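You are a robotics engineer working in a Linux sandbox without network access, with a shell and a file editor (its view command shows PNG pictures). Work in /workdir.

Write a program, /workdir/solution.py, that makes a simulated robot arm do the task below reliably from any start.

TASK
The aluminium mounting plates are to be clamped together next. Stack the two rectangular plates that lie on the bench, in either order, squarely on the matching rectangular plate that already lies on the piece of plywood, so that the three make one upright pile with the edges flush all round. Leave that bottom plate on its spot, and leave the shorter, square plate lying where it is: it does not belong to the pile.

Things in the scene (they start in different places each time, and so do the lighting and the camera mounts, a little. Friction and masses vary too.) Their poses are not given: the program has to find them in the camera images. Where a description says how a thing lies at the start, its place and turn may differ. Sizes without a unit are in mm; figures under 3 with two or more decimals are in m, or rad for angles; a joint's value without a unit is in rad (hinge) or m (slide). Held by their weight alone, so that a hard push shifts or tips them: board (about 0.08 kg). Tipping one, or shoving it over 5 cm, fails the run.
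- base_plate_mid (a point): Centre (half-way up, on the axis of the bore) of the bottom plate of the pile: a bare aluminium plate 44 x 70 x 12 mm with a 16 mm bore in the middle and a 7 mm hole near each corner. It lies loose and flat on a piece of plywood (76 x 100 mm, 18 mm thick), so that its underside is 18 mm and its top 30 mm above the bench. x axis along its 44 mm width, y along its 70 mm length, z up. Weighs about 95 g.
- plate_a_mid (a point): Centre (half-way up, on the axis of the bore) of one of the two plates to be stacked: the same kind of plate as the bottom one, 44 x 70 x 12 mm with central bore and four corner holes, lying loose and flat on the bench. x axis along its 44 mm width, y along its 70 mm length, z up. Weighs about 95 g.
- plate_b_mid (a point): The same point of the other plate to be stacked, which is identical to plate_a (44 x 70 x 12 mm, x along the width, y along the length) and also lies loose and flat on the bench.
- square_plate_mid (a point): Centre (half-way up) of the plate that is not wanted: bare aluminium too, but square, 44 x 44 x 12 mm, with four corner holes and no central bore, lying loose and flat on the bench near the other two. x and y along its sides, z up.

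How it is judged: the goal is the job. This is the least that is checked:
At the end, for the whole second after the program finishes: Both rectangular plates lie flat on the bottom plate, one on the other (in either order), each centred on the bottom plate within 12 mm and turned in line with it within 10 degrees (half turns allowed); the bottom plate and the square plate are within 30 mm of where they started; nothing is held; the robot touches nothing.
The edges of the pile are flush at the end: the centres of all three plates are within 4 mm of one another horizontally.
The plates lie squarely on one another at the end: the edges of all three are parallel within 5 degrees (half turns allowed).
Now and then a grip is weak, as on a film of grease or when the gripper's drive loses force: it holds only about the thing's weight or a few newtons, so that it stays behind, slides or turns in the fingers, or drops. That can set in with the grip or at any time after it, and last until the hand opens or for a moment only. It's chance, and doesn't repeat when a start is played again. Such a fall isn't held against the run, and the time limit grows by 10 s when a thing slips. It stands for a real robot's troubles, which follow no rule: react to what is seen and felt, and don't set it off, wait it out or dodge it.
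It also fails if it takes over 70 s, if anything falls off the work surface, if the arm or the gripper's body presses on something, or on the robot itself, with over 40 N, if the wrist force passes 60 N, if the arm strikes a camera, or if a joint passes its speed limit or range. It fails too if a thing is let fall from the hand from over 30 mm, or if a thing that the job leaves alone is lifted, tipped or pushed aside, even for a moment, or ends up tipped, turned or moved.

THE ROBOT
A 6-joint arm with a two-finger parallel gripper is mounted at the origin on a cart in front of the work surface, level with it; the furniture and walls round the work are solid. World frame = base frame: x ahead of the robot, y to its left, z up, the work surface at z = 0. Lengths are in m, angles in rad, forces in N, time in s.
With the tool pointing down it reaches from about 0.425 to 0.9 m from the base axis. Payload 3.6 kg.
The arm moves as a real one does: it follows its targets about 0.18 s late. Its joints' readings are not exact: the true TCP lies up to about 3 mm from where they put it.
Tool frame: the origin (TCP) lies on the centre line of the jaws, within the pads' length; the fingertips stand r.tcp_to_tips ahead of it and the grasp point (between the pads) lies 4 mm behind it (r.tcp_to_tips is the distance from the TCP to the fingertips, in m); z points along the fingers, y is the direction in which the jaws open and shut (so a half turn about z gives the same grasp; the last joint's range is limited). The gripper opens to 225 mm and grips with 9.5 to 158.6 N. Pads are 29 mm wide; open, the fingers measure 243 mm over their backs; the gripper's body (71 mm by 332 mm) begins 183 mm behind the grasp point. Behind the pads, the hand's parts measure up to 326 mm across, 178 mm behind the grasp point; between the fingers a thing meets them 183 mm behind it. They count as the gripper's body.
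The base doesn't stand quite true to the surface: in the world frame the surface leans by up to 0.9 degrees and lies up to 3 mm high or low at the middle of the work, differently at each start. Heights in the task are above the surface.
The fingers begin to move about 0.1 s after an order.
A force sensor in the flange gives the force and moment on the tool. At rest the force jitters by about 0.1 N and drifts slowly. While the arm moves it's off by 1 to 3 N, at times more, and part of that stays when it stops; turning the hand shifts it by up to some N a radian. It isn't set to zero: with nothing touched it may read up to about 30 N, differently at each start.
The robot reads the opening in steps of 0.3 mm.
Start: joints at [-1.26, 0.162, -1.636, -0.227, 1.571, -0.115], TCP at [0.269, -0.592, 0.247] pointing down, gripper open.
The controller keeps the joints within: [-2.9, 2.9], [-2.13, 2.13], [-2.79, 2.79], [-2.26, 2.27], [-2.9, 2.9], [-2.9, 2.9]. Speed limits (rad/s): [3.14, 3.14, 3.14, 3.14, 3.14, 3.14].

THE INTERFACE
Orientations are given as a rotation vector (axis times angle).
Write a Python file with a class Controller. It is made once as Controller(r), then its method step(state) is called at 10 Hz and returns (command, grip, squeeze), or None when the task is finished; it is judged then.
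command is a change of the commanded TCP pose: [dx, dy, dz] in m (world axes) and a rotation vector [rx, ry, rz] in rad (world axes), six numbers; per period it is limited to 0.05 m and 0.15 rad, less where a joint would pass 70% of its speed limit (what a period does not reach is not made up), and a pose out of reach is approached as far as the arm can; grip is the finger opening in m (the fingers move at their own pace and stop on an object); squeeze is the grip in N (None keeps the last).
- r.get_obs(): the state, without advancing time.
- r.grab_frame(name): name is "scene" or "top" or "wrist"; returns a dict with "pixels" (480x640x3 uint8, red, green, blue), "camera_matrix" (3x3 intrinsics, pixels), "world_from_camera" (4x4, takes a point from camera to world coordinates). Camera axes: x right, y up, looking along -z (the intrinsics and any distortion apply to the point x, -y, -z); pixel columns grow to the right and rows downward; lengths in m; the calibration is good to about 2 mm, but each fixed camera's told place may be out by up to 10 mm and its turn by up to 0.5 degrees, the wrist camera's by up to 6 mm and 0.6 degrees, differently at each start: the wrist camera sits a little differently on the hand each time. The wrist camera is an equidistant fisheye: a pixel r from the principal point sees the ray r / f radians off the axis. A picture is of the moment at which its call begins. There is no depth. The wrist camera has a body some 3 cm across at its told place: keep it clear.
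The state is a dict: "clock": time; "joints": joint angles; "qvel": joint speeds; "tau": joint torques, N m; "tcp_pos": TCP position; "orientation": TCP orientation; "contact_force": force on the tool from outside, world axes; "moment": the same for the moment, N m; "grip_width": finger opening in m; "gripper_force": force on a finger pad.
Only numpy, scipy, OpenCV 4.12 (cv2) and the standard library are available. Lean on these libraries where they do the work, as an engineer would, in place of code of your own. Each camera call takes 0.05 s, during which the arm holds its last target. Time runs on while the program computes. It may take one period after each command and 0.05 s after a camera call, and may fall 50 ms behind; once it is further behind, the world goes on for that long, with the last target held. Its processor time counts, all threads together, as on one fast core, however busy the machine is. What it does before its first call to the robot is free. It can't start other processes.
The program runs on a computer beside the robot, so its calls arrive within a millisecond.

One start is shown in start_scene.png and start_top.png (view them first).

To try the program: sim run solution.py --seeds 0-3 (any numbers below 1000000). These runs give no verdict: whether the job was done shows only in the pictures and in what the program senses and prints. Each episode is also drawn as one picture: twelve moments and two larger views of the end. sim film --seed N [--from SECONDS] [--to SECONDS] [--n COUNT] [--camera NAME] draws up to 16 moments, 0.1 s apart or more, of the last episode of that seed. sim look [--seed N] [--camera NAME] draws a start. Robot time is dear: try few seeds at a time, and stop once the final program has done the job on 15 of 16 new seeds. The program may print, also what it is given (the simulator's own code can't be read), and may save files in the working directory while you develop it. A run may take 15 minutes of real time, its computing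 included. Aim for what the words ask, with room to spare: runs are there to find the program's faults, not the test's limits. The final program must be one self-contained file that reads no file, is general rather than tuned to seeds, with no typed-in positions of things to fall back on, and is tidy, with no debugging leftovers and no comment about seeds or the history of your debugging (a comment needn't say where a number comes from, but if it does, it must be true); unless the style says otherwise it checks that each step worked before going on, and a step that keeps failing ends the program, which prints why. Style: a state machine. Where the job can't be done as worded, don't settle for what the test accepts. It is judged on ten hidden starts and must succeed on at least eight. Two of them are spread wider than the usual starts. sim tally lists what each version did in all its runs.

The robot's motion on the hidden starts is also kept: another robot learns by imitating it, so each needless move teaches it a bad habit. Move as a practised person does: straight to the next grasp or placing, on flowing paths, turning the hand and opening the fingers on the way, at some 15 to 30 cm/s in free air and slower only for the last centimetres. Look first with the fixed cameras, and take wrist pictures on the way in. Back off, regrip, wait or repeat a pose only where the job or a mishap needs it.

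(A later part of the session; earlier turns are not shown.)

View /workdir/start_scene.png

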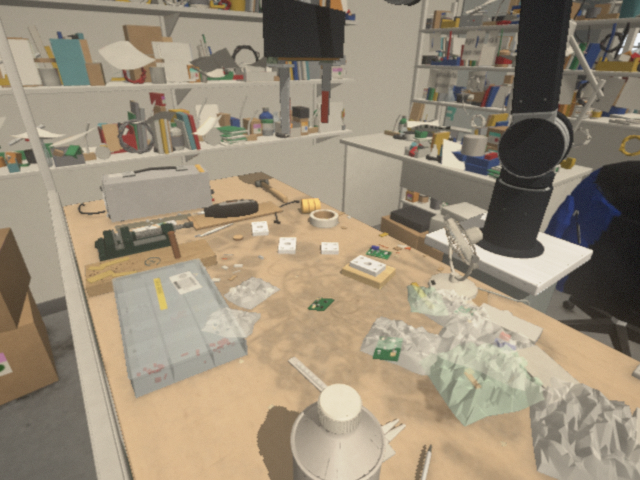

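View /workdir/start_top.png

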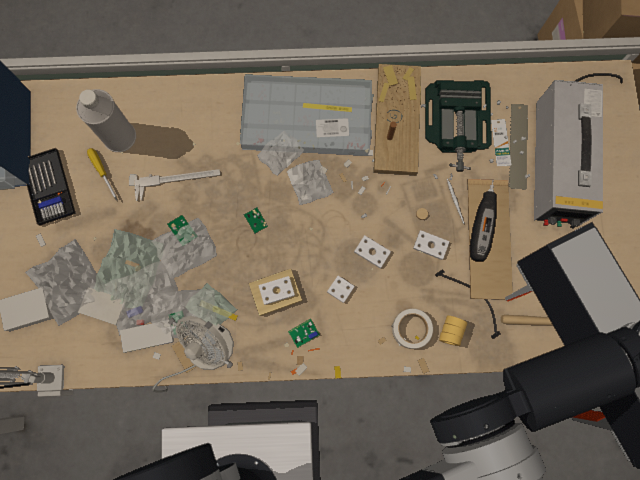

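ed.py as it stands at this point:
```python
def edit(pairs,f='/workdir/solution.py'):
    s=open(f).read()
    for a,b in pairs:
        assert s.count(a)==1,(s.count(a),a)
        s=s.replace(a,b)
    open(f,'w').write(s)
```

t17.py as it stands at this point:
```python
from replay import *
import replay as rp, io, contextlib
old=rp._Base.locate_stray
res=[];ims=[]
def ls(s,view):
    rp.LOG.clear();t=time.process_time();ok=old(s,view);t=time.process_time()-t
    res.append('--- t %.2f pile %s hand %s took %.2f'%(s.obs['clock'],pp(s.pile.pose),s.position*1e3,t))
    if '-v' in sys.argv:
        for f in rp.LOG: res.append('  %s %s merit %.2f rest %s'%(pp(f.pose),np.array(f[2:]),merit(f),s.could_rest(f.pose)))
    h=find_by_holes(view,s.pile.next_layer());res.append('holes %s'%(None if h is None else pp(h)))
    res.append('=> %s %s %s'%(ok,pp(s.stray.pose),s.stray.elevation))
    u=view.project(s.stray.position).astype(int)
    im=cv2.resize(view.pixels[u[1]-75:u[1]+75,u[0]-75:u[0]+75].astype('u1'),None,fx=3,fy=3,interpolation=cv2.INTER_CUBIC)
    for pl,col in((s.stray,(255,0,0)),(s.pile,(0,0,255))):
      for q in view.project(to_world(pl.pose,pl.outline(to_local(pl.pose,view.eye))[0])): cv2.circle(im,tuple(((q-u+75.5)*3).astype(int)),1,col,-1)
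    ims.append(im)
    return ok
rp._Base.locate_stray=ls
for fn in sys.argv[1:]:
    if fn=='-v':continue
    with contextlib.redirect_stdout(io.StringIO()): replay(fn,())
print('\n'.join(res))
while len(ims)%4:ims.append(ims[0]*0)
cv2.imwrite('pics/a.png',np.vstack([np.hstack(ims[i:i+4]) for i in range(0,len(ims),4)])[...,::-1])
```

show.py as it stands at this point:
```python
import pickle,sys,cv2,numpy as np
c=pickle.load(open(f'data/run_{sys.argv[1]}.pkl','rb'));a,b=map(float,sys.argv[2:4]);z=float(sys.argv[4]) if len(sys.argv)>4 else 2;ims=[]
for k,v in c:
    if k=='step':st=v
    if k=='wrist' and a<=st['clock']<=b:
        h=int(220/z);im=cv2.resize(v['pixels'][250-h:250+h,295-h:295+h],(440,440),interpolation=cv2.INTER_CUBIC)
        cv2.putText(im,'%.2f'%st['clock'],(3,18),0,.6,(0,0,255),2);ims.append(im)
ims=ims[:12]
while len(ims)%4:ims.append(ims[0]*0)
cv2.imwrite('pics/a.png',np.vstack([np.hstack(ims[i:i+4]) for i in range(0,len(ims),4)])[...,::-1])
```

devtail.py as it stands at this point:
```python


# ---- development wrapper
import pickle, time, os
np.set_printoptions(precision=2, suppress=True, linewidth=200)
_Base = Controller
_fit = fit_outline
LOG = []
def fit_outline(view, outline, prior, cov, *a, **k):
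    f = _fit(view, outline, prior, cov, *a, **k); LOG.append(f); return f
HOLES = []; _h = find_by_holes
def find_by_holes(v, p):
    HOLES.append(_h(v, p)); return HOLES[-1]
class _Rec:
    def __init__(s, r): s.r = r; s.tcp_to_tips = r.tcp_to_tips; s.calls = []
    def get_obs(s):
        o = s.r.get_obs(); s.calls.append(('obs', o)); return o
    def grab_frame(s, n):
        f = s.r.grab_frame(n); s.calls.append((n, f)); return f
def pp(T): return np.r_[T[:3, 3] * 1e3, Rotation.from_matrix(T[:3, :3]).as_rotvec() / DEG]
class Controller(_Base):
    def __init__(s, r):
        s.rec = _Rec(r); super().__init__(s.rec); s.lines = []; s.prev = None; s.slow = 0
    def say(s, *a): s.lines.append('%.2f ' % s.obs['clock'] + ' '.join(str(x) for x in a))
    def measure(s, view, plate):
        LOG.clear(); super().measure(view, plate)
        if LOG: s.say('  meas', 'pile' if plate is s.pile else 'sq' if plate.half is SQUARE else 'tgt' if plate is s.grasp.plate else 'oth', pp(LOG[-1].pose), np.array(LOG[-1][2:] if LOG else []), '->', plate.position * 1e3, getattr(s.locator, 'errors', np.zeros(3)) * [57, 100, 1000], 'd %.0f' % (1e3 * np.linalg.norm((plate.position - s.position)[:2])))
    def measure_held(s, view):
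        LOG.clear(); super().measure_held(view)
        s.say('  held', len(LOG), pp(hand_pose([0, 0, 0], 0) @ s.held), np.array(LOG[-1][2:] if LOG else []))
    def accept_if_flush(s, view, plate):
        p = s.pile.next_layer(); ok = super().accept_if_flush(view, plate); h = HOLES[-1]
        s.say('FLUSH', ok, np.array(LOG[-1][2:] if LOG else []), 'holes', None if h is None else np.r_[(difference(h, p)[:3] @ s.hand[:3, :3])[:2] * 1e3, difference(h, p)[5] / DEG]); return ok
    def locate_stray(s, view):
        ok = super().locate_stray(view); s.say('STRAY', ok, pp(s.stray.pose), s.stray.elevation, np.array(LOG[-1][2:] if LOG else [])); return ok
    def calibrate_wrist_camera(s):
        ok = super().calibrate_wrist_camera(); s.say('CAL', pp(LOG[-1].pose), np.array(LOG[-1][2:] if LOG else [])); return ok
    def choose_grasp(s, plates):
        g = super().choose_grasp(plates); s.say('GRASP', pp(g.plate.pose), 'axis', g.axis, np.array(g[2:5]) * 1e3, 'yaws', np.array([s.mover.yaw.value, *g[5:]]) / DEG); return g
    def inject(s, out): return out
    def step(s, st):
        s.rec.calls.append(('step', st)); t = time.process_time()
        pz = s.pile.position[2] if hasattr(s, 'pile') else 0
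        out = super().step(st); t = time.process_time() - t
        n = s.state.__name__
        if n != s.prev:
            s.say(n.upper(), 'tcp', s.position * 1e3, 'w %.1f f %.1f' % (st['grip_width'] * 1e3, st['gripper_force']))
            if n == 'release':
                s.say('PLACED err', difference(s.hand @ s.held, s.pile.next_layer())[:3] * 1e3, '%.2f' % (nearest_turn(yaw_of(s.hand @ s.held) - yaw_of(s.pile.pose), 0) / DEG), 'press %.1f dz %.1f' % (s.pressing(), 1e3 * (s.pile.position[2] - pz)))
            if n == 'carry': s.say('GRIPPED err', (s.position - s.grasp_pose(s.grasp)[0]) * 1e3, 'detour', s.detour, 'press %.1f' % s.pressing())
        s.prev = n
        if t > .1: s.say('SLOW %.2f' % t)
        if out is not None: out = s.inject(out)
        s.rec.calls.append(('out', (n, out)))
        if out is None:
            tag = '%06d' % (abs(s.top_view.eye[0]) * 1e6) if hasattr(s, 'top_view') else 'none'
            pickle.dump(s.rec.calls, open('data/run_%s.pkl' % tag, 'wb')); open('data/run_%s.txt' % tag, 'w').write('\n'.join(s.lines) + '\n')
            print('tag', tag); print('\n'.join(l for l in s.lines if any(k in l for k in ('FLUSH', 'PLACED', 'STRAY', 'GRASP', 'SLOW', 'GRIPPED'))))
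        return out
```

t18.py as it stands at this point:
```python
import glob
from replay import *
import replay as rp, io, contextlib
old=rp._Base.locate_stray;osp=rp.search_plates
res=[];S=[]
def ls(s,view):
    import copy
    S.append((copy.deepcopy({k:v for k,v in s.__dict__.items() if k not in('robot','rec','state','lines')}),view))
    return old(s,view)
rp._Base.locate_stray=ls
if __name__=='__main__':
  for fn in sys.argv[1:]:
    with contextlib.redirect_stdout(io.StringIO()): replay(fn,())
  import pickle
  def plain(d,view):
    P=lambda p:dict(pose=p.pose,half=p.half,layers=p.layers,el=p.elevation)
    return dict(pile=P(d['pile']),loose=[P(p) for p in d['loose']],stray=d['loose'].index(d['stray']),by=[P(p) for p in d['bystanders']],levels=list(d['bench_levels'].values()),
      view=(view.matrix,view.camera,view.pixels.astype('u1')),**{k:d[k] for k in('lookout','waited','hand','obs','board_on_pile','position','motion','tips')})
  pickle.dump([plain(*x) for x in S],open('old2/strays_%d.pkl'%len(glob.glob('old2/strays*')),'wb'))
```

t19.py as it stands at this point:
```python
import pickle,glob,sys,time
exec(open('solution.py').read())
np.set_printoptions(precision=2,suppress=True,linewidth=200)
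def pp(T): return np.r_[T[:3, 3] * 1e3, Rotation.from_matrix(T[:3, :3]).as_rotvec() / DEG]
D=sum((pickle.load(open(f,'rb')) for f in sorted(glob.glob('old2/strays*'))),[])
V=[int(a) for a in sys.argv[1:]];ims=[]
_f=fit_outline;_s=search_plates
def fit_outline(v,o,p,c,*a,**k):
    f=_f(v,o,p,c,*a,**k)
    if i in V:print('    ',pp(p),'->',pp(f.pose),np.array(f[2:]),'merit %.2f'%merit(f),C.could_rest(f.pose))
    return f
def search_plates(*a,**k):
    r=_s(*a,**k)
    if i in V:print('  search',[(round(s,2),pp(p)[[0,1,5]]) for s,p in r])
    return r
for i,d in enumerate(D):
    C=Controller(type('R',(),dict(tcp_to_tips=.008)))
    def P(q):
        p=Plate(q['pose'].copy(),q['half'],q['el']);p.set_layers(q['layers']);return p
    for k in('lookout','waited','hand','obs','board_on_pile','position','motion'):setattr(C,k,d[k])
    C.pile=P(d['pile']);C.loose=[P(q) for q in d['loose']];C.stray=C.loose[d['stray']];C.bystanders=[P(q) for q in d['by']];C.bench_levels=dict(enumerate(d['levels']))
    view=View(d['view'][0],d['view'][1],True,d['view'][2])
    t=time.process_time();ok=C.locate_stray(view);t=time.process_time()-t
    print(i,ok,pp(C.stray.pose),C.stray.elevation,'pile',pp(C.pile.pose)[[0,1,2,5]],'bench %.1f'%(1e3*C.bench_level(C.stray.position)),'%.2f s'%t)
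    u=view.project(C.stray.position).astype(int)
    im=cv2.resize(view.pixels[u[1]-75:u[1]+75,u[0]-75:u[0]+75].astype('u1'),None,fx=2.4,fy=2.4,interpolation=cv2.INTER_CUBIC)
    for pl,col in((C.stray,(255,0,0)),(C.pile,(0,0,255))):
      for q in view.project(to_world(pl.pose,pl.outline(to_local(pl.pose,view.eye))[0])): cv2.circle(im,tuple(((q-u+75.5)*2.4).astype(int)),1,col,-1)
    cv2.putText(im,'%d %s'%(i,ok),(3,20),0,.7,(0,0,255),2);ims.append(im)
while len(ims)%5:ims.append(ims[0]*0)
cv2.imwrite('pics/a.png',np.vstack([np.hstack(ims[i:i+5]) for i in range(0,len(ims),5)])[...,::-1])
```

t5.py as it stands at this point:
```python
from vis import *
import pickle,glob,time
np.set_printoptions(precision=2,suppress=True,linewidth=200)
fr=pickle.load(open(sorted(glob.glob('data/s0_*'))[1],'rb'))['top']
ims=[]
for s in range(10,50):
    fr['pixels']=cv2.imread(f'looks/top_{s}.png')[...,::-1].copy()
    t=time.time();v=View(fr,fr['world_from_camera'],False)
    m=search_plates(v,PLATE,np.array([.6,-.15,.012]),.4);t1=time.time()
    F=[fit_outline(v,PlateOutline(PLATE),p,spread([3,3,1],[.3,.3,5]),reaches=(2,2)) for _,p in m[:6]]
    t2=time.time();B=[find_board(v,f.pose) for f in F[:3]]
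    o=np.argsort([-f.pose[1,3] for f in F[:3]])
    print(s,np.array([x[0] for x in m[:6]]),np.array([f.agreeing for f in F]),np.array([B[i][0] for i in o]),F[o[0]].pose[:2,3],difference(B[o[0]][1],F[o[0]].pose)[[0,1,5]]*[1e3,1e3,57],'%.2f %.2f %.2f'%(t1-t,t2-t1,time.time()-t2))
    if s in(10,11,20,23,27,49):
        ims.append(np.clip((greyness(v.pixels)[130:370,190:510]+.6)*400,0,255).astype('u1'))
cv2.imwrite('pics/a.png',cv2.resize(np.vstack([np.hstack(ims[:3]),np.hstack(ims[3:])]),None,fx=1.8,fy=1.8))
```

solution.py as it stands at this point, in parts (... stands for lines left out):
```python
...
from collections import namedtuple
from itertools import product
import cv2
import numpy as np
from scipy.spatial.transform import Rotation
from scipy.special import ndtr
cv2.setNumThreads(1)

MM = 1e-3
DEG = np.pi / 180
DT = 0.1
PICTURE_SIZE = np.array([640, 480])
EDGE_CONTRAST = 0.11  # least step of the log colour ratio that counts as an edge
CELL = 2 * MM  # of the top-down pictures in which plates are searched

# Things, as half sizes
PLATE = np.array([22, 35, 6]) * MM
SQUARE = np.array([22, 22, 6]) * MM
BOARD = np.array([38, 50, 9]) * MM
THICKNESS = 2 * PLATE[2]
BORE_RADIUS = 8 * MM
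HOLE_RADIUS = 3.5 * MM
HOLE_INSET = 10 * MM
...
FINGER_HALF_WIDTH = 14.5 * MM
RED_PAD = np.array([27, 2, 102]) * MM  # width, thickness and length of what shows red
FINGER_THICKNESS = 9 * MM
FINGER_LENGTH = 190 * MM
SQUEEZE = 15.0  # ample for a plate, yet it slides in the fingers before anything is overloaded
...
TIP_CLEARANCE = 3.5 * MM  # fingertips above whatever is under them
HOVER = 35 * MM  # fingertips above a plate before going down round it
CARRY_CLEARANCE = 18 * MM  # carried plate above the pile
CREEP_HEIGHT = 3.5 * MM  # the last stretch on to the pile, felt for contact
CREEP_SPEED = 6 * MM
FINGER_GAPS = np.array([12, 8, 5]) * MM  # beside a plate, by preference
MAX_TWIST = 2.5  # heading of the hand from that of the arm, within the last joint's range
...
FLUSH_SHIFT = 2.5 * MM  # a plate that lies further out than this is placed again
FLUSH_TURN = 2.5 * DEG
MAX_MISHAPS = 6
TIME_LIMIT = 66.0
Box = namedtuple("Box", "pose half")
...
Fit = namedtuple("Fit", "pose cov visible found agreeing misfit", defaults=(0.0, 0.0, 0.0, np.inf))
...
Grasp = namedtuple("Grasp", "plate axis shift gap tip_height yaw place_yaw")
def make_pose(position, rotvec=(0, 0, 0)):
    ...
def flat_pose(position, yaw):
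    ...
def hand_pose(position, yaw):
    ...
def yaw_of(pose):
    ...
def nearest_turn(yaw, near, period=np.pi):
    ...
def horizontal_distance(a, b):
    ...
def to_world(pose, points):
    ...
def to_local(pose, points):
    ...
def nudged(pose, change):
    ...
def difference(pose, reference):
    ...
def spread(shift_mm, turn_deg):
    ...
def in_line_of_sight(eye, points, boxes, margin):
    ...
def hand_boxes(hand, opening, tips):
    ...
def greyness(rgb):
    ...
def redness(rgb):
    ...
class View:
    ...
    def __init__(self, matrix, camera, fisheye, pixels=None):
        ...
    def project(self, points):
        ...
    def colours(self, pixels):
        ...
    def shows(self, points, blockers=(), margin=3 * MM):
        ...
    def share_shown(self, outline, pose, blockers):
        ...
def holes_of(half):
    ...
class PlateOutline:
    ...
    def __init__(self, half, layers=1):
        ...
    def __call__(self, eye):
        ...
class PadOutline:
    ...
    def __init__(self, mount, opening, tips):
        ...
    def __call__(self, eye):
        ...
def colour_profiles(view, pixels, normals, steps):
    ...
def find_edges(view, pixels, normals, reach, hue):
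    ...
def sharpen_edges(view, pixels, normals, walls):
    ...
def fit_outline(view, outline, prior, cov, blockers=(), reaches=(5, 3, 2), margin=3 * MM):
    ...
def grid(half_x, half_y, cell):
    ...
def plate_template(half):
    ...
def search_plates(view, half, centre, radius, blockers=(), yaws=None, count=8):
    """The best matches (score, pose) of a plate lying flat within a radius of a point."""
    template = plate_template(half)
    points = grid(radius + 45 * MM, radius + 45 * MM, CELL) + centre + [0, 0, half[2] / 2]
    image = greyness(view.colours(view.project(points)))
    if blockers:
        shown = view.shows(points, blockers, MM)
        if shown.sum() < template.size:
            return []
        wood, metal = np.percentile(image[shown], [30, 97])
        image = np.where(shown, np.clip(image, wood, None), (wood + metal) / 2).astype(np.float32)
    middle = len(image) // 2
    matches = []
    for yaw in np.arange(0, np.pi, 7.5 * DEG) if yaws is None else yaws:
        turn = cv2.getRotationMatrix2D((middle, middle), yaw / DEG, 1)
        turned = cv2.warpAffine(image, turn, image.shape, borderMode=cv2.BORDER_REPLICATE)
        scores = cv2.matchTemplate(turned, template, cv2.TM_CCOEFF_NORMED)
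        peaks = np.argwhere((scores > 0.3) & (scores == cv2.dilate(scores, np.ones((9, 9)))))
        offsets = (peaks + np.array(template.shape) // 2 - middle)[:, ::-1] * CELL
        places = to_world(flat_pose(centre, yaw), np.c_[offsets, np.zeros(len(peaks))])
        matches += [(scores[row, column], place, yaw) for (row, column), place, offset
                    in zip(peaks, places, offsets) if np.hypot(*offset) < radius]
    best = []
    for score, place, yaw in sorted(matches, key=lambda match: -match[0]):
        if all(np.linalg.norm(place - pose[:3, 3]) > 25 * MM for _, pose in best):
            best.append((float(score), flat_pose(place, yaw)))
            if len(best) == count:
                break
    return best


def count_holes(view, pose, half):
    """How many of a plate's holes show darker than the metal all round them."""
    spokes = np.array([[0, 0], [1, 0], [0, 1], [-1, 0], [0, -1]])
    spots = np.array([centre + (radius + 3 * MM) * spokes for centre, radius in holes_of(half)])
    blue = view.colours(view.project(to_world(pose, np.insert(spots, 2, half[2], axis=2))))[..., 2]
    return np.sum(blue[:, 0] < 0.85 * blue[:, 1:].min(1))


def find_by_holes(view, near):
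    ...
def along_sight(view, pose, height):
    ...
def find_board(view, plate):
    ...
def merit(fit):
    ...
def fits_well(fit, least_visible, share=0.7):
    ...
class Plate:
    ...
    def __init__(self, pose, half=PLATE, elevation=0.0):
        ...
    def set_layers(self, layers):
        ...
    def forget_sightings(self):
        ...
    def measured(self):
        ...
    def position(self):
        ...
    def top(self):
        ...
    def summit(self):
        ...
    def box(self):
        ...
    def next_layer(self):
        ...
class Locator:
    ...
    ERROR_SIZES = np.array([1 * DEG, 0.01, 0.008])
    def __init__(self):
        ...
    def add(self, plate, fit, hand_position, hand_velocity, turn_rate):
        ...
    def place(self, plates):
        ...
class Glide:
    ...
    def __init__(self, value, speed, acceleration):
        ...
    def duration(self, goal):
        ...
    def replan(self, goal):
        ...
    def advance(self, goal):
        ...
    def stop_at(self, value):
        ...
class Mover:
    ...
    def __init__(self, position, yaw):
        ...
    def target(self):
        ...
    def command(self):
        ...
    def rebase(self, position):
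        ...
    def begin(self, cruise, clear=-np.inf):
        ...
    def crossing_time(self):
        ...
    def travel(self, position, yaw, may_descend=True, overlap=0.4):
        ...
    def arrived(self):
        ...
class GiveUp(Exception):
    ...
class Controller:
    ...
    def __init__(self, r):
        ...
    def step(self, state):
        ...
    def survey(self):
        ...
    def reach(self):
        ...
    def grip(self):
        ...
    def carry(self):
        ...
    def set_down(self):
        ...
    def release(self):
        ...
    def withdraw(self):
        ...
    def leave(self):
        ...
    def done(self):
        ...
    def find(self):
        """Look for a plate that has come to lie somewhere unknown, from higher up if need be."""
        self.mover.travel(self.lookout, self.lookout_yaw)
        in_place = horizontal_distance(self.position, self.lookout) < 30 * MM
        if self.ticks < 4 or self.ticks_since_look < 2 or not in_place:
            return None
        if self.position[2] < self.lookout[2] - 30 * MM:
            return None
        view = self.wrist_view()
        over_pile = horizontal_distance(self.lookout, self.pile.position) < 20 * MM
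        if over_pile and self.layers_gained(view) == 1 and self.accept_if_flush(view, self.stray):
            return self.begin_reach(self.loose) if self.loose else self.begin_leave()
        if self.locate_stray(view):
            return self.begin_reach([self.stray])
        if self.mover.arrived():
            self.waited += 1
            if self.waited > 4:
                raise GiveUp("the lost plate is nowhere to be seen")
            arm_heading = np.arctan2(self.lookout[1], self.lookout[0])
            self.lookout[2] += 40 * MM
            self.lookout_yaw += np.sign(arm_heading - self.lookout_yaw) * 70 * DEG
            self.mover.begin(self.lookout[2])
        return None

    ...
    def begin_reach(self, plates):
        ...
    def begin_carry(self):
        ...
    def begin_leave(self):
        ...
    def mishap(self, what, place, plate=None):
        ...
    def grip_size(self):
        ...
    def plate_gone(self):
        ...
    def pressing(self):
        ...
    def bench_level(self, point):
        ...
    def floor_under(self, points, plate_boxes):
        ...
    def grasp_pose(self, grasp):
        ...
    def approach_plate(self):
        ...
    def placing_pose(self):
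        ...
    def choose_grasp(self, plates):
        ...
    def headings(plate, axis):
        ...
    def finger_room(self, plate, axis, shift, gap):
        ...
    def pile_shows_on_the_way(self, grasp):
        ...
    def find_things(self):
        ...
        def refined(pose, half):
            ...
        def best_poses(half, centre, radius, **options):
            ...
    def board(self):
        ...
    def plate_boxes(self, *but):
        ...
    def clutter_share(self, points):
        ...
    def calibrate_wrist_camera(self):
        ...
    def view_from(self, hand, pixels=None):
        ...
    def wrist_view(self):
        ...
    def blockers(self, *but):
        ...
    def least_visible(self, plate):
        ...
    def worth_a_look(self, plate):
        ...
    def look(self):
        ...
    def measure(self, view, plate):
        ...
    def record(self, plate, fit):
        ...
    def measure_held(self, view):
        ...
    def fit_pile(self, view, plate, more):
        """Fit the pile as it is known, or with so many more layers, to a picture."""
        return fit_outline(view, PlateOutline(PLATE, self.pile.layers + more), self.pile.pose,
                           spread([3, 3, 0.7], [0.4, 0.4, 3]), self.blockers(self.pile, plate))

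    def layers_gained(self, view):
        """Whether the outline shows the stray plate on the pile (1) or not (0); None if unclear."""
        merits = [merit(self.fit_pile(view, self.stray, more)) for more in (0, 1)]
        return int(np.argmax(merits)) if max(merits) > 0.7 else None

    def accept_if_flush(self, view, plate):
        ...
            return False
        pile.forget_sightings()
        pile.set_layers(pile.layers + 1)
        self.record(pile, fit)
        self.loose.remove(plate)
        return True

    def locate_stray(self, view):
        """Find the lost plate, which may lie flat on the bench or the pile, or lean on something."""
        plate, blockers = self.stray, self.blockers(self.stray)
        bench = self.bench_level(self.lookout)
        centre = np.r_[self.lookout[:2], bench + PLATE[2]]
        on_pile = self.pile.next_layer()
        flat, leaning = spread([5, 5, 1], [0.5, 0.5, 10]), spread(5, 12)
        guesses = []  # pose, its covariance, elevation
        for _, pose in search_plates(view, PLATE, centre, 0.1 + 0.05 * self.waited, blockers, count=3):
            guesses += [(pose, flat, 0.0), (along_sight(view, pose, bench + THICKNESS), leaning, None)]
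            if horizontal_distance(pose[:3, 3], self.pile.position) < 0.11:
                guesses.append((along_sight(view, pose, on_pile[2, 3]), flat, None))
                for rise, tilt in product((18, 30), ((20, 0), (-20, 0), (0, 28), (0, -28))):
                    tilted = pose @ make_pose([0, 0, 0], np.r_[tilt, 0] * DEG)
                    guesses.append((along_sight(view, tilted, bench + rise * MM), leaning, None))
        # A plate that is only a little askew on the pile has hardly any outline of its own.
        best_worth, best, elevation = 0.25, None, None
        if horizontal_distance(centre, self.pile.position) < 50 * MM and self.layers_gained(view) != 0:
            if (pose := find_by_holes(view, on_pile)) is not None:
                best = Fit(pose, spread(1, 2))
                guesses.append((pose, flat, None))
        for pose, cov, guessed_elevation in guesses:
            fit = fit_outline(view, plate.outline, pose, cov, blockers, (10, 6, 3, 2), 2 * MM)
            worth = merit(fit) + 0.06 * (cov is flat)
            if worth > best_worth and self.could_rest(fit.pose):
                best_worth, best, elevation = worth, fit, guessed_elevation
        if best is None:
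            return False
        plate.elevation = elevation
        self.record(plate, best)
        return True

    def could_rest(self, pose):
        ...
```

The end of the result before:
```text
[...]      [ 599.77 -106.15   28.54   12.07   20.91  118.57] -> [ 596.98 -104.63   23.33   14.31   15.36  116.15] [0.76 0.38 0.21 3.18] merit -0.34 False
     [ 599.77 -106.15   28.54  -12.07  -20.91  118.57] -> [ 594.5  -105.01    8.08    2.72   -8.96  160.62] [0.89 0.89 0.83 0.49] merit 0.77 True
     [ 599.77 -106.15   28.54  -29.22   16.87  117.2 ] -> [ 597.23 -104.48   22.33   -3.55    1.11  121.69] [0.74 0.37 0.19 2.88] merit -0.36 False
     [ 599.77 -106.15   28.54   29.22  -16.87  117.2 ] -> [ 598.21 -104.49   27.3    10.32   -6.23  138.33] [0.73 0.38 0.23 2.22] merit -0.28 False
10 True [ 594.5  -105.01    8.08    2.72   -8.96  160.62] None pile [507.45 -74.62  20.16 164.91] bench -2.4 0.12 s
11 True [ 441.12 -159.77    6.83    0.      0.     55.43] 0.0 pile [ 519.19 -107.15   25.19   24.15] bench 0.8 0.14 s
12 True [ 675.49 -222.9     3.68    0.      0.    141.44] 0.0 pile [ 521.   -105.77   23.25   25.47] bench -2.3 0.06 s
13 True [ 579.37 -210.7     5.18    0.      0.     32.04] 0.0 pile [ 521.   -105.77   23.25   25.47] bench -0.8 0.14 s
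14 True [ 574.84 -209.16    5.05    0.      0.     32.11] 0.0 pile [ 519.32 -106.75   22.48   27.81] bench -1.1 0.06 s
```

```bash
cd /workdir && python3 - <<'E'
from ed import edit
edit([('''    image = greyness(view.colours(view.project(points)))
    if blockers:
        shown = view.shows(points, blockers, MM)
        if shown.sum() < template.size:
            return []
        wood, metal = np.percentile(image[shown], [30, 97])
        image = np.where(shown, np.clip(image, wood, None), (wood + metal) / 2).astype(np.float32)
''','''    image = greyness(view.colours(view.project(points)))
    shown = view.shows(points, blockers, MM)
    if shown.sum() < template.size:
        return []
    wood = np.percentile(image[shown], 30)
    # Blue and green things are as unlike the metal as wood is.
    image = np.maximum(np.minimum(image, 2 * BLUEST_METAL - image), wood)
    image = np.where(shown, image, wood / 2).astype(np.float32)
'''),
('''CELL = 2 * MM''','''BLUEST_METAL = 0.15  # the most that tinted light makes of that ratio on aluminium
CELL = 2 * MM'''),
('''    """How many of a plate's holes show darker than the metal all round them."""''',
'''    """How many of a plate's holes show darker or browner than the metal all round them."""'''),
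('''    blue = view.colours(view.project(to_world(pose, np.insert(spots, 2, half[2], axis=2))))[..., 2]
    return np.sum(blue[:, 0] < 0.85 * blue[:, 1:].min(1))
''','''    rgb = view.colours(view.project(to_world(pose, np.insert(spots, 2, half[2], axis=2))))
    shades = np.stack([np.log(rgb[..., 2] + 5), greyness(rgb)], -1)
    return np.sum(np.any(shades[:, 0] < shades[:, 1:].min(1) - 0.16, -1))
'''),
('''                           spread([3, 3, 0.7], [0.4, 0.4, 3]), self.blockers(self.pile, plate))

    def layers_gained(self, view):
        """Whether the outline shows the stray plate on the pile (1) or not (0); None if unclear."""
        merits = [merit(self.fit_pile(view, self.stray, more)) for more in (0, 1)]
        return int(np.argmax(merits)) if max(merits) > 0.7 else None
''','''                           spread([4, 4, 0.7], [0.4, 0.4, 4]), self.blockers(self.pile, plate),
                           reaches=(9, 5, 3, 2))

    def inspect_pile(self, view):
        """Whether the outline shows the stray plate on the pile (1) or not (0); None if unclear."""
        fits = [self.fit_pile(view, self.stray, more) for more in (0, 1)]
        more = int(merit(fits[1]) > merit(fits[0]))
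        if merit(fits[more]) < 0.7:
            return None
        if more == 0 and not self.pile.sightings:
            # The falling plate may have knocked it.
            self.pile.pose = flat_pose(fits[0].pose[:3, 3], yaw_of(fits[0].pose))
        return more
'''),
('''        if over_pile and self.layers_gained(view) == 1 and self.accept_if_flush(view, self.stray):
''','''        gained = self.inspect_pile(view)
        if over_pile and gained == 1 and self.accept_if_flush(view, self.stray):
'''),
("        if self.locate_stray(view):","        if self.locate_stray(view, maybe_on_pile=gained != 0):"),
("    def locate_stray(self, view):","    def locate_stray(self, view, maybe_on_pile):"),
("        if horizontal_distance(centre, self.pile.position) < 50 * MM and self.layers_gained(view) != 0:",
 "        if maybe_on_pile and horizontal_distance(centre, self.pile.position) < 50 * MM:"),
("                guesses.append((along_sight(view, pose, on_pile[2, 3]), flat, None))\n","                guesses += [(along_sight(view, pose, on_pile[2, 3]), flat, None)] * maybe_on_pile\n"),
("            if worth > best_worth and self.could_rest(fit.pose):","            if worth > best_worth and count_holes(view, fit.pose, PLATE) >= 2 and self.could_rest(fit.pose):"),
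],f='/workdir/solution.py')
edit([("def locate_stray(s, view):\n        ok = super().locate_stray(view)","def locate_stray(s, view, **k):\n        ok = super().locate_stray(view, **k)")],f='/workdir/devtail.py')
E
sed -i 's/def ls(s,view)/def ls(s,view,**k)/; s/old(s,view)/old(s,view,**k)/' t17.py t18.py
sed -i "s/ok=C.locate_stray(view);/g=C.inspect_pile(view);ok=C.locate_stray(view,g!=0);/; s/print(i,ok,/print(i,ok,g,count_holes(view,C.stray.pose,PLATE),/; s/    if i in V:print('  search'/    if V:print('  search'/" t19.py
python3 t19.py 99; cat scan.py; python3 scan.py | tail -20
```

```text
  search [(0.68, array([ 498.75, -153.34,  165.  ])), (0.61, array([440.26, -95.51, 157.5 ])), (0.44, array([ 374.93, -122.57,  157.5 ]))]
0 True 0 3 [ 497.7  -153.67    4.18    0.      0.    163.98] 0.0 pile [444.15 -92.07  21.68 161.  ] bench -1.8 0.21 s
  search [(0.54, array([443.17, -92.93, 157.5 ])), (0.44, array([439.97, -67.24,  75.  ])), (0.42, array([425.93,   4.92,  90.  ]))]
1 True None 5 [449.3  -92.39  42.66   0.     0.   161.1 ] None pile [443.93 -91.08  18.66 161.1 ] bench -5.2 0.17 s
  search [(0.64, array([ 408.83, -100.54,    0.  ])), (0.59, array([ 411.3 , -191.82,    7.5 ])), (0.45, array([ 408.83, -152.54,    0.  ]))]
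2 True 0 3 [ 410.17 -194.51    4.59    0.      0.      3.1 ] 0.0 pile [ 411.15 -100.83   22.6     0.79] bench -1.4 0.14 s
  search [(0.54, array([ 405.98, -100.48,    0.  ])), (0.48, array([ 425.98, -120.48,    0.  ])), (0.45, array([ 342.74, -146.07,  142.5 ]))]
3 True None 3 [ 423.94 -102.51   46.38   -0.02   -0.05   -0.58] None pile [ 411.37 -100.77   22.55    0.8 ] bench -1.4 0.16 s
  search [(0.54, array([432.07, -51.49,   0.  ])), (0.46, array([366.89, -91.11, 142.5 ])), (0.42, array([444.07, -83.49,  90.  ]))]
4 True None 2 [440.63 -56.25  39.12  -0.02   0.     0.84] None pile [436.54 -52.07  26.94  -0.08] bench 2.9 0.18 s
  search [(0.54, array([436.97, -44.26,   0.  ])), (0.48, array([402.97, -76.26,   0.  ])), (0.36, array([ 405.39, -112.52,  127.5 ]))]
5 True None 3 [420.78 -79.23  48.17   0.     0.02   3.91] None pile [438.04 -51.43  24.22  -0.67] bench 0.4 0.17 s
  search [(0.53, array([509.71, -75.16, 172.5 ])), (0.51, array([ 515.45, -108.19,  172.5 ])), (0.46, array([442.01, -94.72, 142.5 ]))]
6 True None 2 [517.63 -92.64  34.81  -0.04  -0.01 171.57] None pile [514.26 -76.24  22.89 171.61] bench -1.1 0.20 s
  search [(0.87, array([ 597.51, -103.73,  165.  ])), (0.55, array([515.52, -76.88, 172.5 ])), (0.49, array([ 498.24, -100.83,   82.5 ]))]
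7 True None 4 [ 597.61 -104.11    6.65    0.      0.    163.87] 0.0 pile [515.66 -76.71  25.08 171.41] bench 0.6 0.19 s
  search [(0.9, array([ 596.22, -102.15,  165.  ])), (0.58, array([506.46, -73.96, 165.  ])), (0.49, array([428.35, -91.34, 120.  ]))]
8 True 0 5 [ 597.38 -103.74    6.55    0.      0.    163.89] 0.0 pile [509.2  -74.38  24.84 165.77] bench 0.5 0.15 s
  search [(0.9, array([ 594.33, -103.65,  157.5 ])), (0.55, array([ 665.23, -178.28,   15.  ])), (0.5, array([506.85, -74.54, 165.  ]))]
9 True None 4 [ 593.96 -103.94    4.65    0.      0.    161.62] 0.0 pile [508.82 -74.99  22.15 165.91] bench -1.3 0.13 s
  search [(0.59, array([ 670.33, -162.69,  112.5 ])), (0.57, array([ 682.26, -196.71,  112.5 ])), (0.5, array([ 707.1 , -162.61,   22.5 ]))]
10 False 0 0 [ 665.68 -177.6    24.6   -16.07   -0.58   20.41] None pile [508.35 -76.57  20.28 165.3 ] bench -1.5 0.07 s
  search [(0.73, array([ 442.74, -157.78,   52.5 ])), (0.62, array([ 515.35, -106.54,   22.5 ])), (0.49, array([437.32, -63.44,  67.5 ]))]
11 True 0 5 [ 441.12 -159.77    6.83    0.      0.     55.43] 0.0 pile [ 519.89 -106.4    25.37   25.54] bench 0.8 0.14 s
  search [(0.61, array([ 674.69, -222.92,  142.5 ])), (0.46, array([ 665.88, -184.07,   22.5 ])), (0.43, array([ 713.12, -177.81,   15.  ]))]
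12 True None 2 [ 675.49 -222.9     3.68    0.      0.    141.44] 0.0 pile [ 521.   -105.77   23.25   25.47] bench -2.3 0.06 s
  search [(0.7, array([ 579.42, -210.92,   45.  ])), (0.55, array([ 520.86, -107.6 ,   22.5 ])), (0.53, array([590.27, -52.69, 120.  ]))]
13 True None 5 [ 579.37 -210.7     5.18    0.      0.     32.04] 0.0 pile [ 521.   -105.77   23.25   25.47] bench -0.8 0.15 s
  search [(0.95, array([ 574.23, -208.4 ,   30.  ])), (0.52, array([ 665.39, -191.97,   22.5 ])), (0.43, array([ 584.45, -291.6 ,  127.5 ]))]
14 True None 5 [ 574.84 -209.16    5.05    0.      0.     32.11] 0.0 pile [ 519.32 -106.75   22.48   27.81] bench -1.1 0.08 s
import pickle,glob,sys,time
exec(open('solution.py').read())
np.set_printoptions(precision=2,suppress=True,linewidth=200)
d=pickle.load(open(sorted(glob.glob('data/s0_*'))[1],'rb'));ims=[]
class R:
    tcp_to_tips=.008
    def get_obs(s):return d['st']
    def grab_frame(s,n):return d[n]
T=[];G=[]
for seed in range(10,250):
    d['top']['pixels']=px=cv2.imread(f'looks/top_{seed}.png')[...,::-1].copy()
    c=Controller(R());t=time.time();c.step(d['st']);T.append(time.time()-t)
    if c.grasp is None:print(seed,'not found');continue
    g=c.grasp;G.append((g.shift,g.gap,abs(g.yaw+1.145)+abs(g.place_yaw-g.yaw),c.pile_shows_on_the_way(g)))
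    v=c.top_view;ag=[fit_outline(v,p.outline,p.pose,spread(.3,.3),reaches=(2,)).agreeing for p in (c.pile,*c.loose,*c.bystanders)]
    if min(ag)<.7 or len(ag)<4:
        print(seed,np.array(ag));im=cv2.resize(px,None,fx=1.6,fy=1.6)
        for p in (c.pile,*c.loose,*c.bystanders):
            for q in v.project(to_world(p.pose,p.outline(to_local(p.pose,v.eye))[0])):im[int(q[1]*1.6+.8),int(q[0]*1.6+.8)]=(255,0,0) if p.half is PLATE else (0,0,255)
        ims.append(cv2.putText(im[190:540,330:770].copy(),str(seed),(5,25),0,.8,(0,0,255),2))
G=np.array(G);print(np.mean(T),'shift',np.unique(G[:,0]*1e3,return_counts=1),'gap',np.unique(G[:,1]*1e3,return_counts=1),'turn',np.percentile(G[:,2]*57,[10,50,90,100]),'shows',G[:,3].mean())
ims=ims[:20]
while len(ims)%4:ims.append(ims[0]*0)
cv2.imwrite('pics/a.png',np.vstack([np.hstack(ims[i:i+4]) for i in range(0,len(ims),4)])[...,::-1])
16 not found
34 [1.   1.   0.98]
55 [1.   1.   0.51 1.  ]
124 [1.   0.99 0.47 1.  ]
126 [1.   1.   0.67 0.96]
138 not found
168 [1.   0.99 0.51 0.96]
206 [0.99 0.97 0.48 0.89]
244 [1.  1.  0.6 1. ]
0.3529262751340866 shift (array([0., 6.]), array([237,   1])) gap (array([ 5.,  8., 12.]), array([  6,   1, 231])) turn [ 54.78  93.42 150.82 195.3 ] shows 0.9957983193277311
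```

```bash
cd /workdir && sed -i 's/blockers, count=3):/blockers, count=5):/' solution.py && python3 -c "
import cv2,numpy as np
ims=[cv2.resize(cv2.imread(f'looks/top_{s}.png')[130:340,250:460],None,fx=3,fy=3,interpolation=cv2.INTER_CUBIC) for s in (16,138,34)]
cv2.imwrite('pics/a.png',np.hstack(ims))"
```

View /workdir/pics/a.png

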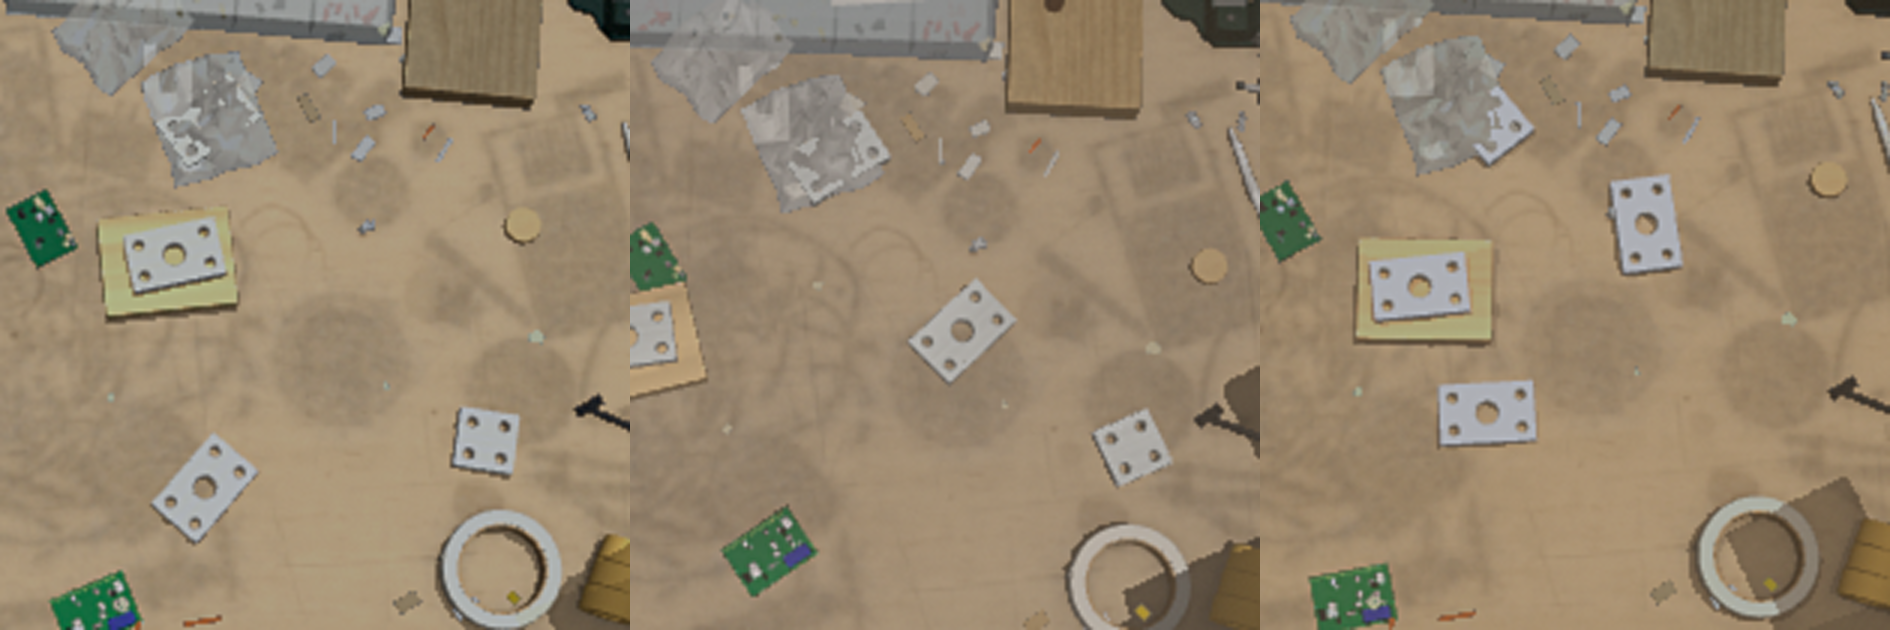

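```bash
cd /workdir && sed -i 's/g=c.grasp;G.append/g=c.grasp;(g.gap<.01 or g.shift) and print("tight",seed,g.gap,g.shift);G.append/' scan.py && python3 scan.py | grep tight; mk(){ (cat solution.py devtail.py; echo "DROP=($1)"; cat drop.py) > dev.py; }; mk .075,.065; sim run dev.py --seeds 33,35
```

```text
tight 90 0.012 0.006
tight 110 0.005 0.0
tight 160 0.005 0.0
tight 183 0.005 0.0
tight 192 0.005 0.0
tight 218 0.005 0.0
tight 227 0.008 0.0
tight 228 0.005 0.0
seed 33: ran (30.49 s, 1.79 s of it while the program computed)
  peaks (forces smoothed over 0.04 s; joint_speed as a share of its limit): {'wrist_N': 12.07, 'joint_speed': 0.54}
  printed:
    6.3 s: the plate slipped from the fingers
    16.4 s: the plate slipped from the fingers
    18.8 s: the fingers did not close on the plate
    22.3 s: the fingers did not close on the plate
    24.6 s: the fingers did not close on the plate
    26.9 s: the fingers did not close on the plate
    29.2 s: the fingers did not close on the plate
    Stopped in state 'grip': too many mishaps, the last being that the fingers did not close on the plate
    tag 292023
    0.00 GRASP [ 514.65 -379.88    6.02   -0.01   -0.03   59.06] axis 0 [ 0.   12.   -2.51] yaws [-65.6  -30.94  91.68]
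    0.00 SLOW 0.39
    3.28 GRIPPED err [ 0.19 -0.41  0.72] detour False press 0.0
    5.83 GRASP-DROP at d 72
    6.73 STRAY True [ 495.04 -102.15    2.58    0.      0.      2.3 ] 0.0 [0.38 0.19 0.18 0.51]
    6.73 GRASP [ 495.04 -102.15    2.58    0.      0.      2.3 ] axis 0 [ 0.   12.   -2.48] yaws [90.99 92.3  91.06]
    6.73 SLOW 0.20
    8.80 GRIPPED err [ 0.25 -0.38  0.21] detour False press 0.0
    11.10 PLACED err [-0.35  0.47  0.01] -0.01 press 5.3 dz -1.3
    11.30 GRASP [ 500.67 -285.22    6.      0.      0.     69.49] axis 1 [ 0.  12.  -2.5] yaws [91.38 69.49  1.06]
    11.80 FLUSH True [1.   1.   1.   0.32] holes [-0.5 -0.   0. ]
    14.35 GRIPPED err [-0.04  0.22 -0.02] detour False press 0.0
    16.05 GRASP-DROP at d 40
    17.05 STRAY True [504.84  -6.12  44.19   0.     0.     3.46] None [ 0.  0.  0. inf]
    17.05 GRASP [504.84  -6.12  44.19   0.     0.     3.46] axis 1 [ 0.   12.   -1.86] yaws [1.35 3.46 1.46]
    17.05 SLOW 0.30
    19.38 STRAY True [503.12   7.67  43.95  -0.01  -0.    -4.07] None [0.31 0.31 0.25 1.1 ]
    19.38 GRASP [503.12   7.67  43.95  -0.01  -0.    -4.07] axis 0 [ 0.   12.   -1.62] yaws [ 3.46 85.93 91.46]
    19.38 SLOW 0.31
    22.92 STRAY True [500.81  11.37  43.91   0.06   0.05 175.98] None [0.38 0.38 0.38 0.5 ]
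    22.92 GRASP [500.81  11.37  43.91   0.06   0.05 175.98] axis 0 [ 0.   12.   -1.58] yaws [85.93 85.98 91.46]
    22.92 SLOW 0.27
    25.22 STRAY True [500.72  11.54  43.89  -0.06   0.04 175.98] None [0.37 0.37 0.37 0.49]
    25.22 GRASP [500.72  11.54  43.89  -0.06   0.04 175.98] axis 0 [ 0.   12.   -1.56] yaws [85.98 85.98 91.46]
    25.22 SLOW 0.25
    27.50 STRAY True [500.73  11.52  43.89  -0.06   0.04 176.06] None [0.36 0.36 0.36 0.51]
    27.50 GRASP [500.73  11.52  43.89  -0.06   0.04 176.06] axis 0 [ 0.   12.   -1.56] yaws [85.98 86.06 91.46]
    27.50 SLOW 0.26
seed 35: ran (24.33 s, 0.78 s of it while the program computed)
  peaks (forces smoothed over 0.04 s; joint_speed as a share of its limit): {'wrist_N': 10.92, 'joint_speed': 0.48}
  printed:
    6.0 s: the plate slipped from the fingers
    16.6 s: the plate slipped from the fingers
    Both plates lie flush on the bottom plate.
    tag 273377
    0.00 GRASP [ 383.13 -306.22    6.03   -0.01   -0.03   51.98] axis 1 [ 0.   12.   -2.52] yaws [-65.6   51.98  17.1 ]
    0.00 SLOW 0.39
    4.18 GRIPPED err [ 0.22 -0.48  0.75] detour False press 0.0
    5.58 GRASP-DROP at d 59
    6.63 STRAY True [ 398.89 -164.71    7.21    0.      0.    172.6 ] 0.0 [0.17 0.17 0.17 0.31]
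    6.63 GRASP [ 398.89 -164.71    7.21    0.      0.    172.6 ] axis 1 [ 0.  12.  -2.5] yaws [17.51 -7.4  20.11]
    6.63 SLOW 0.22
    9.02 GRIPPED err [ 0.19 -0.17  0.16] detour False press 0.0
    11.17 PLACED err [0.06 0.17 0.03] -0.01 press 6.4 dz 0.8
    11.37 GRASP [ 554.42 -395.7     3.6     0.      0.     89.27] axis 0 [ 0.  12.  -2.5] yaws [ 19.9   -0.73 -69.93]
    11.87 FLUSH True [1.   1.   1.   0.47] holes [ 1. -0.  0.]
    14.47 GRIPPED err [-0.08  0.13 -0.05] detour False press 0.0
    16.17 GRASP-DROP at d 45
    17.17 STRAY True [ 484.62 -137.15   48.37    0.1    -0.03   21.48] None [0.48 0.48 0.48 0.78]
    17.17 GRASP [ 484.62 -137.15   48.37    0.1    -0.03   21.48] axis 0 [ 0.   12.   -2.44] yaws [-69.98 -68.52 -70.28]
    17.17 SLOW 0.28
    18.88 GRIPPED err [ 0.27 -0.04  0.2 ] detour True press 0.0
    21.98 PLACED err [ 0.2  -0.02  0.09] -0.00 press 8.5 dz -1.4
    22.68 FLUSH True [1.   1.   0.9  0.76] holes [ 0.5 -0.5  0. ]
seed 33 drawn, picture: /workdir/pics/film_28_33.png
seed 35 drawn, picture: /workdir/pics/film_28_35.png
2 run
```

```bash
cd /workdir && cp data/run_292023.pkl old2/drop33.pkl; cp data/run_273377.pkl old2/drop35.pkl; python3 t18.py old2/drop33.pkl old2/drop35.pkl; python3 t17.py old2/drop33.pkl; cp pics/a.png pics/b.png;  python3 show.py 292023 15.5 31 2.2; sed -n '/16.05/,$p' data/run_292023.txt | head -50
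```

View /workdir/pics/b.png

```text
--- t 6.73 pile [500.12  -7.71  21.04   0.     0.     1.06] hand [499.41 -24.21  72.76] took 0.19
holes [501.07  -5.19  33.04   0.     0.     1.06]
=> True [ 495.04 -102.15    2.58    0.      0.      2.3 ] 0.0
--- t 17.05 pile [500.25  -6.64  20.83   0.     0.     1.46] hand [497.88 -14.04  85.97] took 0.26
holes [504.74  -6.37  44.83   0.     0.     3.46]
=> True [504.84  -6.12  44.19   0.     0.     3.46] None
--- t 19.38 pile [500.25  -6.64  20.83   0.     0.     1.46] hand [501.49  -5.31  83.71] took 0.25
holes [502.29   9.24  44.83   0.     0.    -5.54]
=> True [503.12   7.67  43.95  -0.01  -0.    -4.07] None
--- t 22.92 pile [500.25  -6.64  20.83   0.     0.     1.46] hand [499.72   8.35  83.69] took 0.20
holes [500.68  11.38  44.83   0.     0.    -4.54]
=> True [500.81  11.37  43.91   0.06   0.05 175.98] None
--- t 25.22 pile [500.25  -6.64  20.83   0.     0.     1.46] hand [497.42  12.29  83.65] took 0.20
holes [500.68  11.38  44.83   0.     0.    -4.54]
=> True [500.72  11.54  43.89  -0.06   0.04 175.98] None
--- t 27.50 pile [500.25  -6.64  20.83   0.     0.     1.46] hand [497.3   12.61  83.62] took 0.20
holes [500.18  11.42  44.83   0.     0.    -4.54]
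=> True [500.73  11.52  43.89  -0.06   0.04 176.06] None
16.05 GRASP-DROP at d 40
16.45 FIND tcp [502.63 -10.39  61.5 ] w 65.6 f 0.0
17.05 STRAY True [504.84  -6.12  44.19   0.     0.     3.46] None [ 0.  0.  0. inf]
17.05 GRASP [504.84  -6.12  44.19   0.     0.     3.46] axis 1 [ 0.   12.   -1.86] yaws [1.35 3.46 1.46]
17.05 REACH tcp [497.88 -14.04  85.97] w 93.9 f 0.0
17.05 SLOW 0.30
18.38 GRIP tcp [505.36  -6.35  52.46] w 93.9 f 0.3
18.77 FIND tcp [504.55  -5.81  50.02] w 60.9 f 0.0
19.38 STRAY True [503.12   7.67  43.95  -0.01  -0.    -4.07] None [0.31 0.31 0.25 1.1 ]
19.38 GRASP [503.12   7.67  43.95  -0.01  -0.    -4.07] axis 0 [ 0.   12.   -1.62] yaws [ 3.46 85.93 91.46]
19.38 REACH tcp [501.49  -5.31  83.71] w 93.9 f 0.0
19.38 SLOW 0.31
21.92 GRIP tcp [504.32   7.71  52.51] w 67.9 f 0.0
22.32 FIND tcp [502.92   7.92  50.1 ] w 34.9 f 0.0
22.92 STRAY True [500.81  11.37  43.91   0.06   0.05 175.98] None [0.38 0.38 0.38 0.5 ]
22.92 GRASP [500.81  11.37  43.91   0.06   0.05 175.98] axis 0 [ 0.   12.   -1.58] yaws [85.93 85.98 91.46]
22.92 REACH tcp [499.72   8.35  83.69] w 67.9 f 0.0
22.92 SLOW 0.27
24.22 GRIP tcp [501.84  11.5   52.25] w 67.9 f 0.0
24.62 FIND tcp [500.62  11.65  50.09] w 34.9 f 0.0
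25.22 STRAY True [500.72  11.54  43.89  -0.06   0.04 175.98] None [0.37 0.37 0.37 0.49]
25.22 GRASP [500.72  11.54  43.89  -0.06   0.04 175.98] axis 0 [ 0.   12.   -1.56] yaws [85.98 85.98 91.46]
25.22 REACH tcp [497.42  12.29  83.65] w 67.9 f 0.0
25.22 SLOW 0.25
26.50 GRIP tcp [501.91  11.7   52.26] w 67.9 f 0.0
26.90 FIND tcp [500.56  12.13  50.1 ] w 34.9 f 0.0
27.50 STRAY True [500.73  11.52  43.89  -0.06   0.04 176.06] None [0.36 0.36 0.36 0.51]
27.50 GRASP [500.73  11.52  43.89  -0.06   0.04 176.06] axis 0 [ 0.   12.   -1.56] yaws [85.98 86.06 91.46]
27.50 REACH tcp [497.3   12.61  83.62] w 67.9 f 0.0
27.50 SLOW 0.26
28.79 GRIP tcp [501.89  12.01  52.24] w 67.9 f 0.0
```

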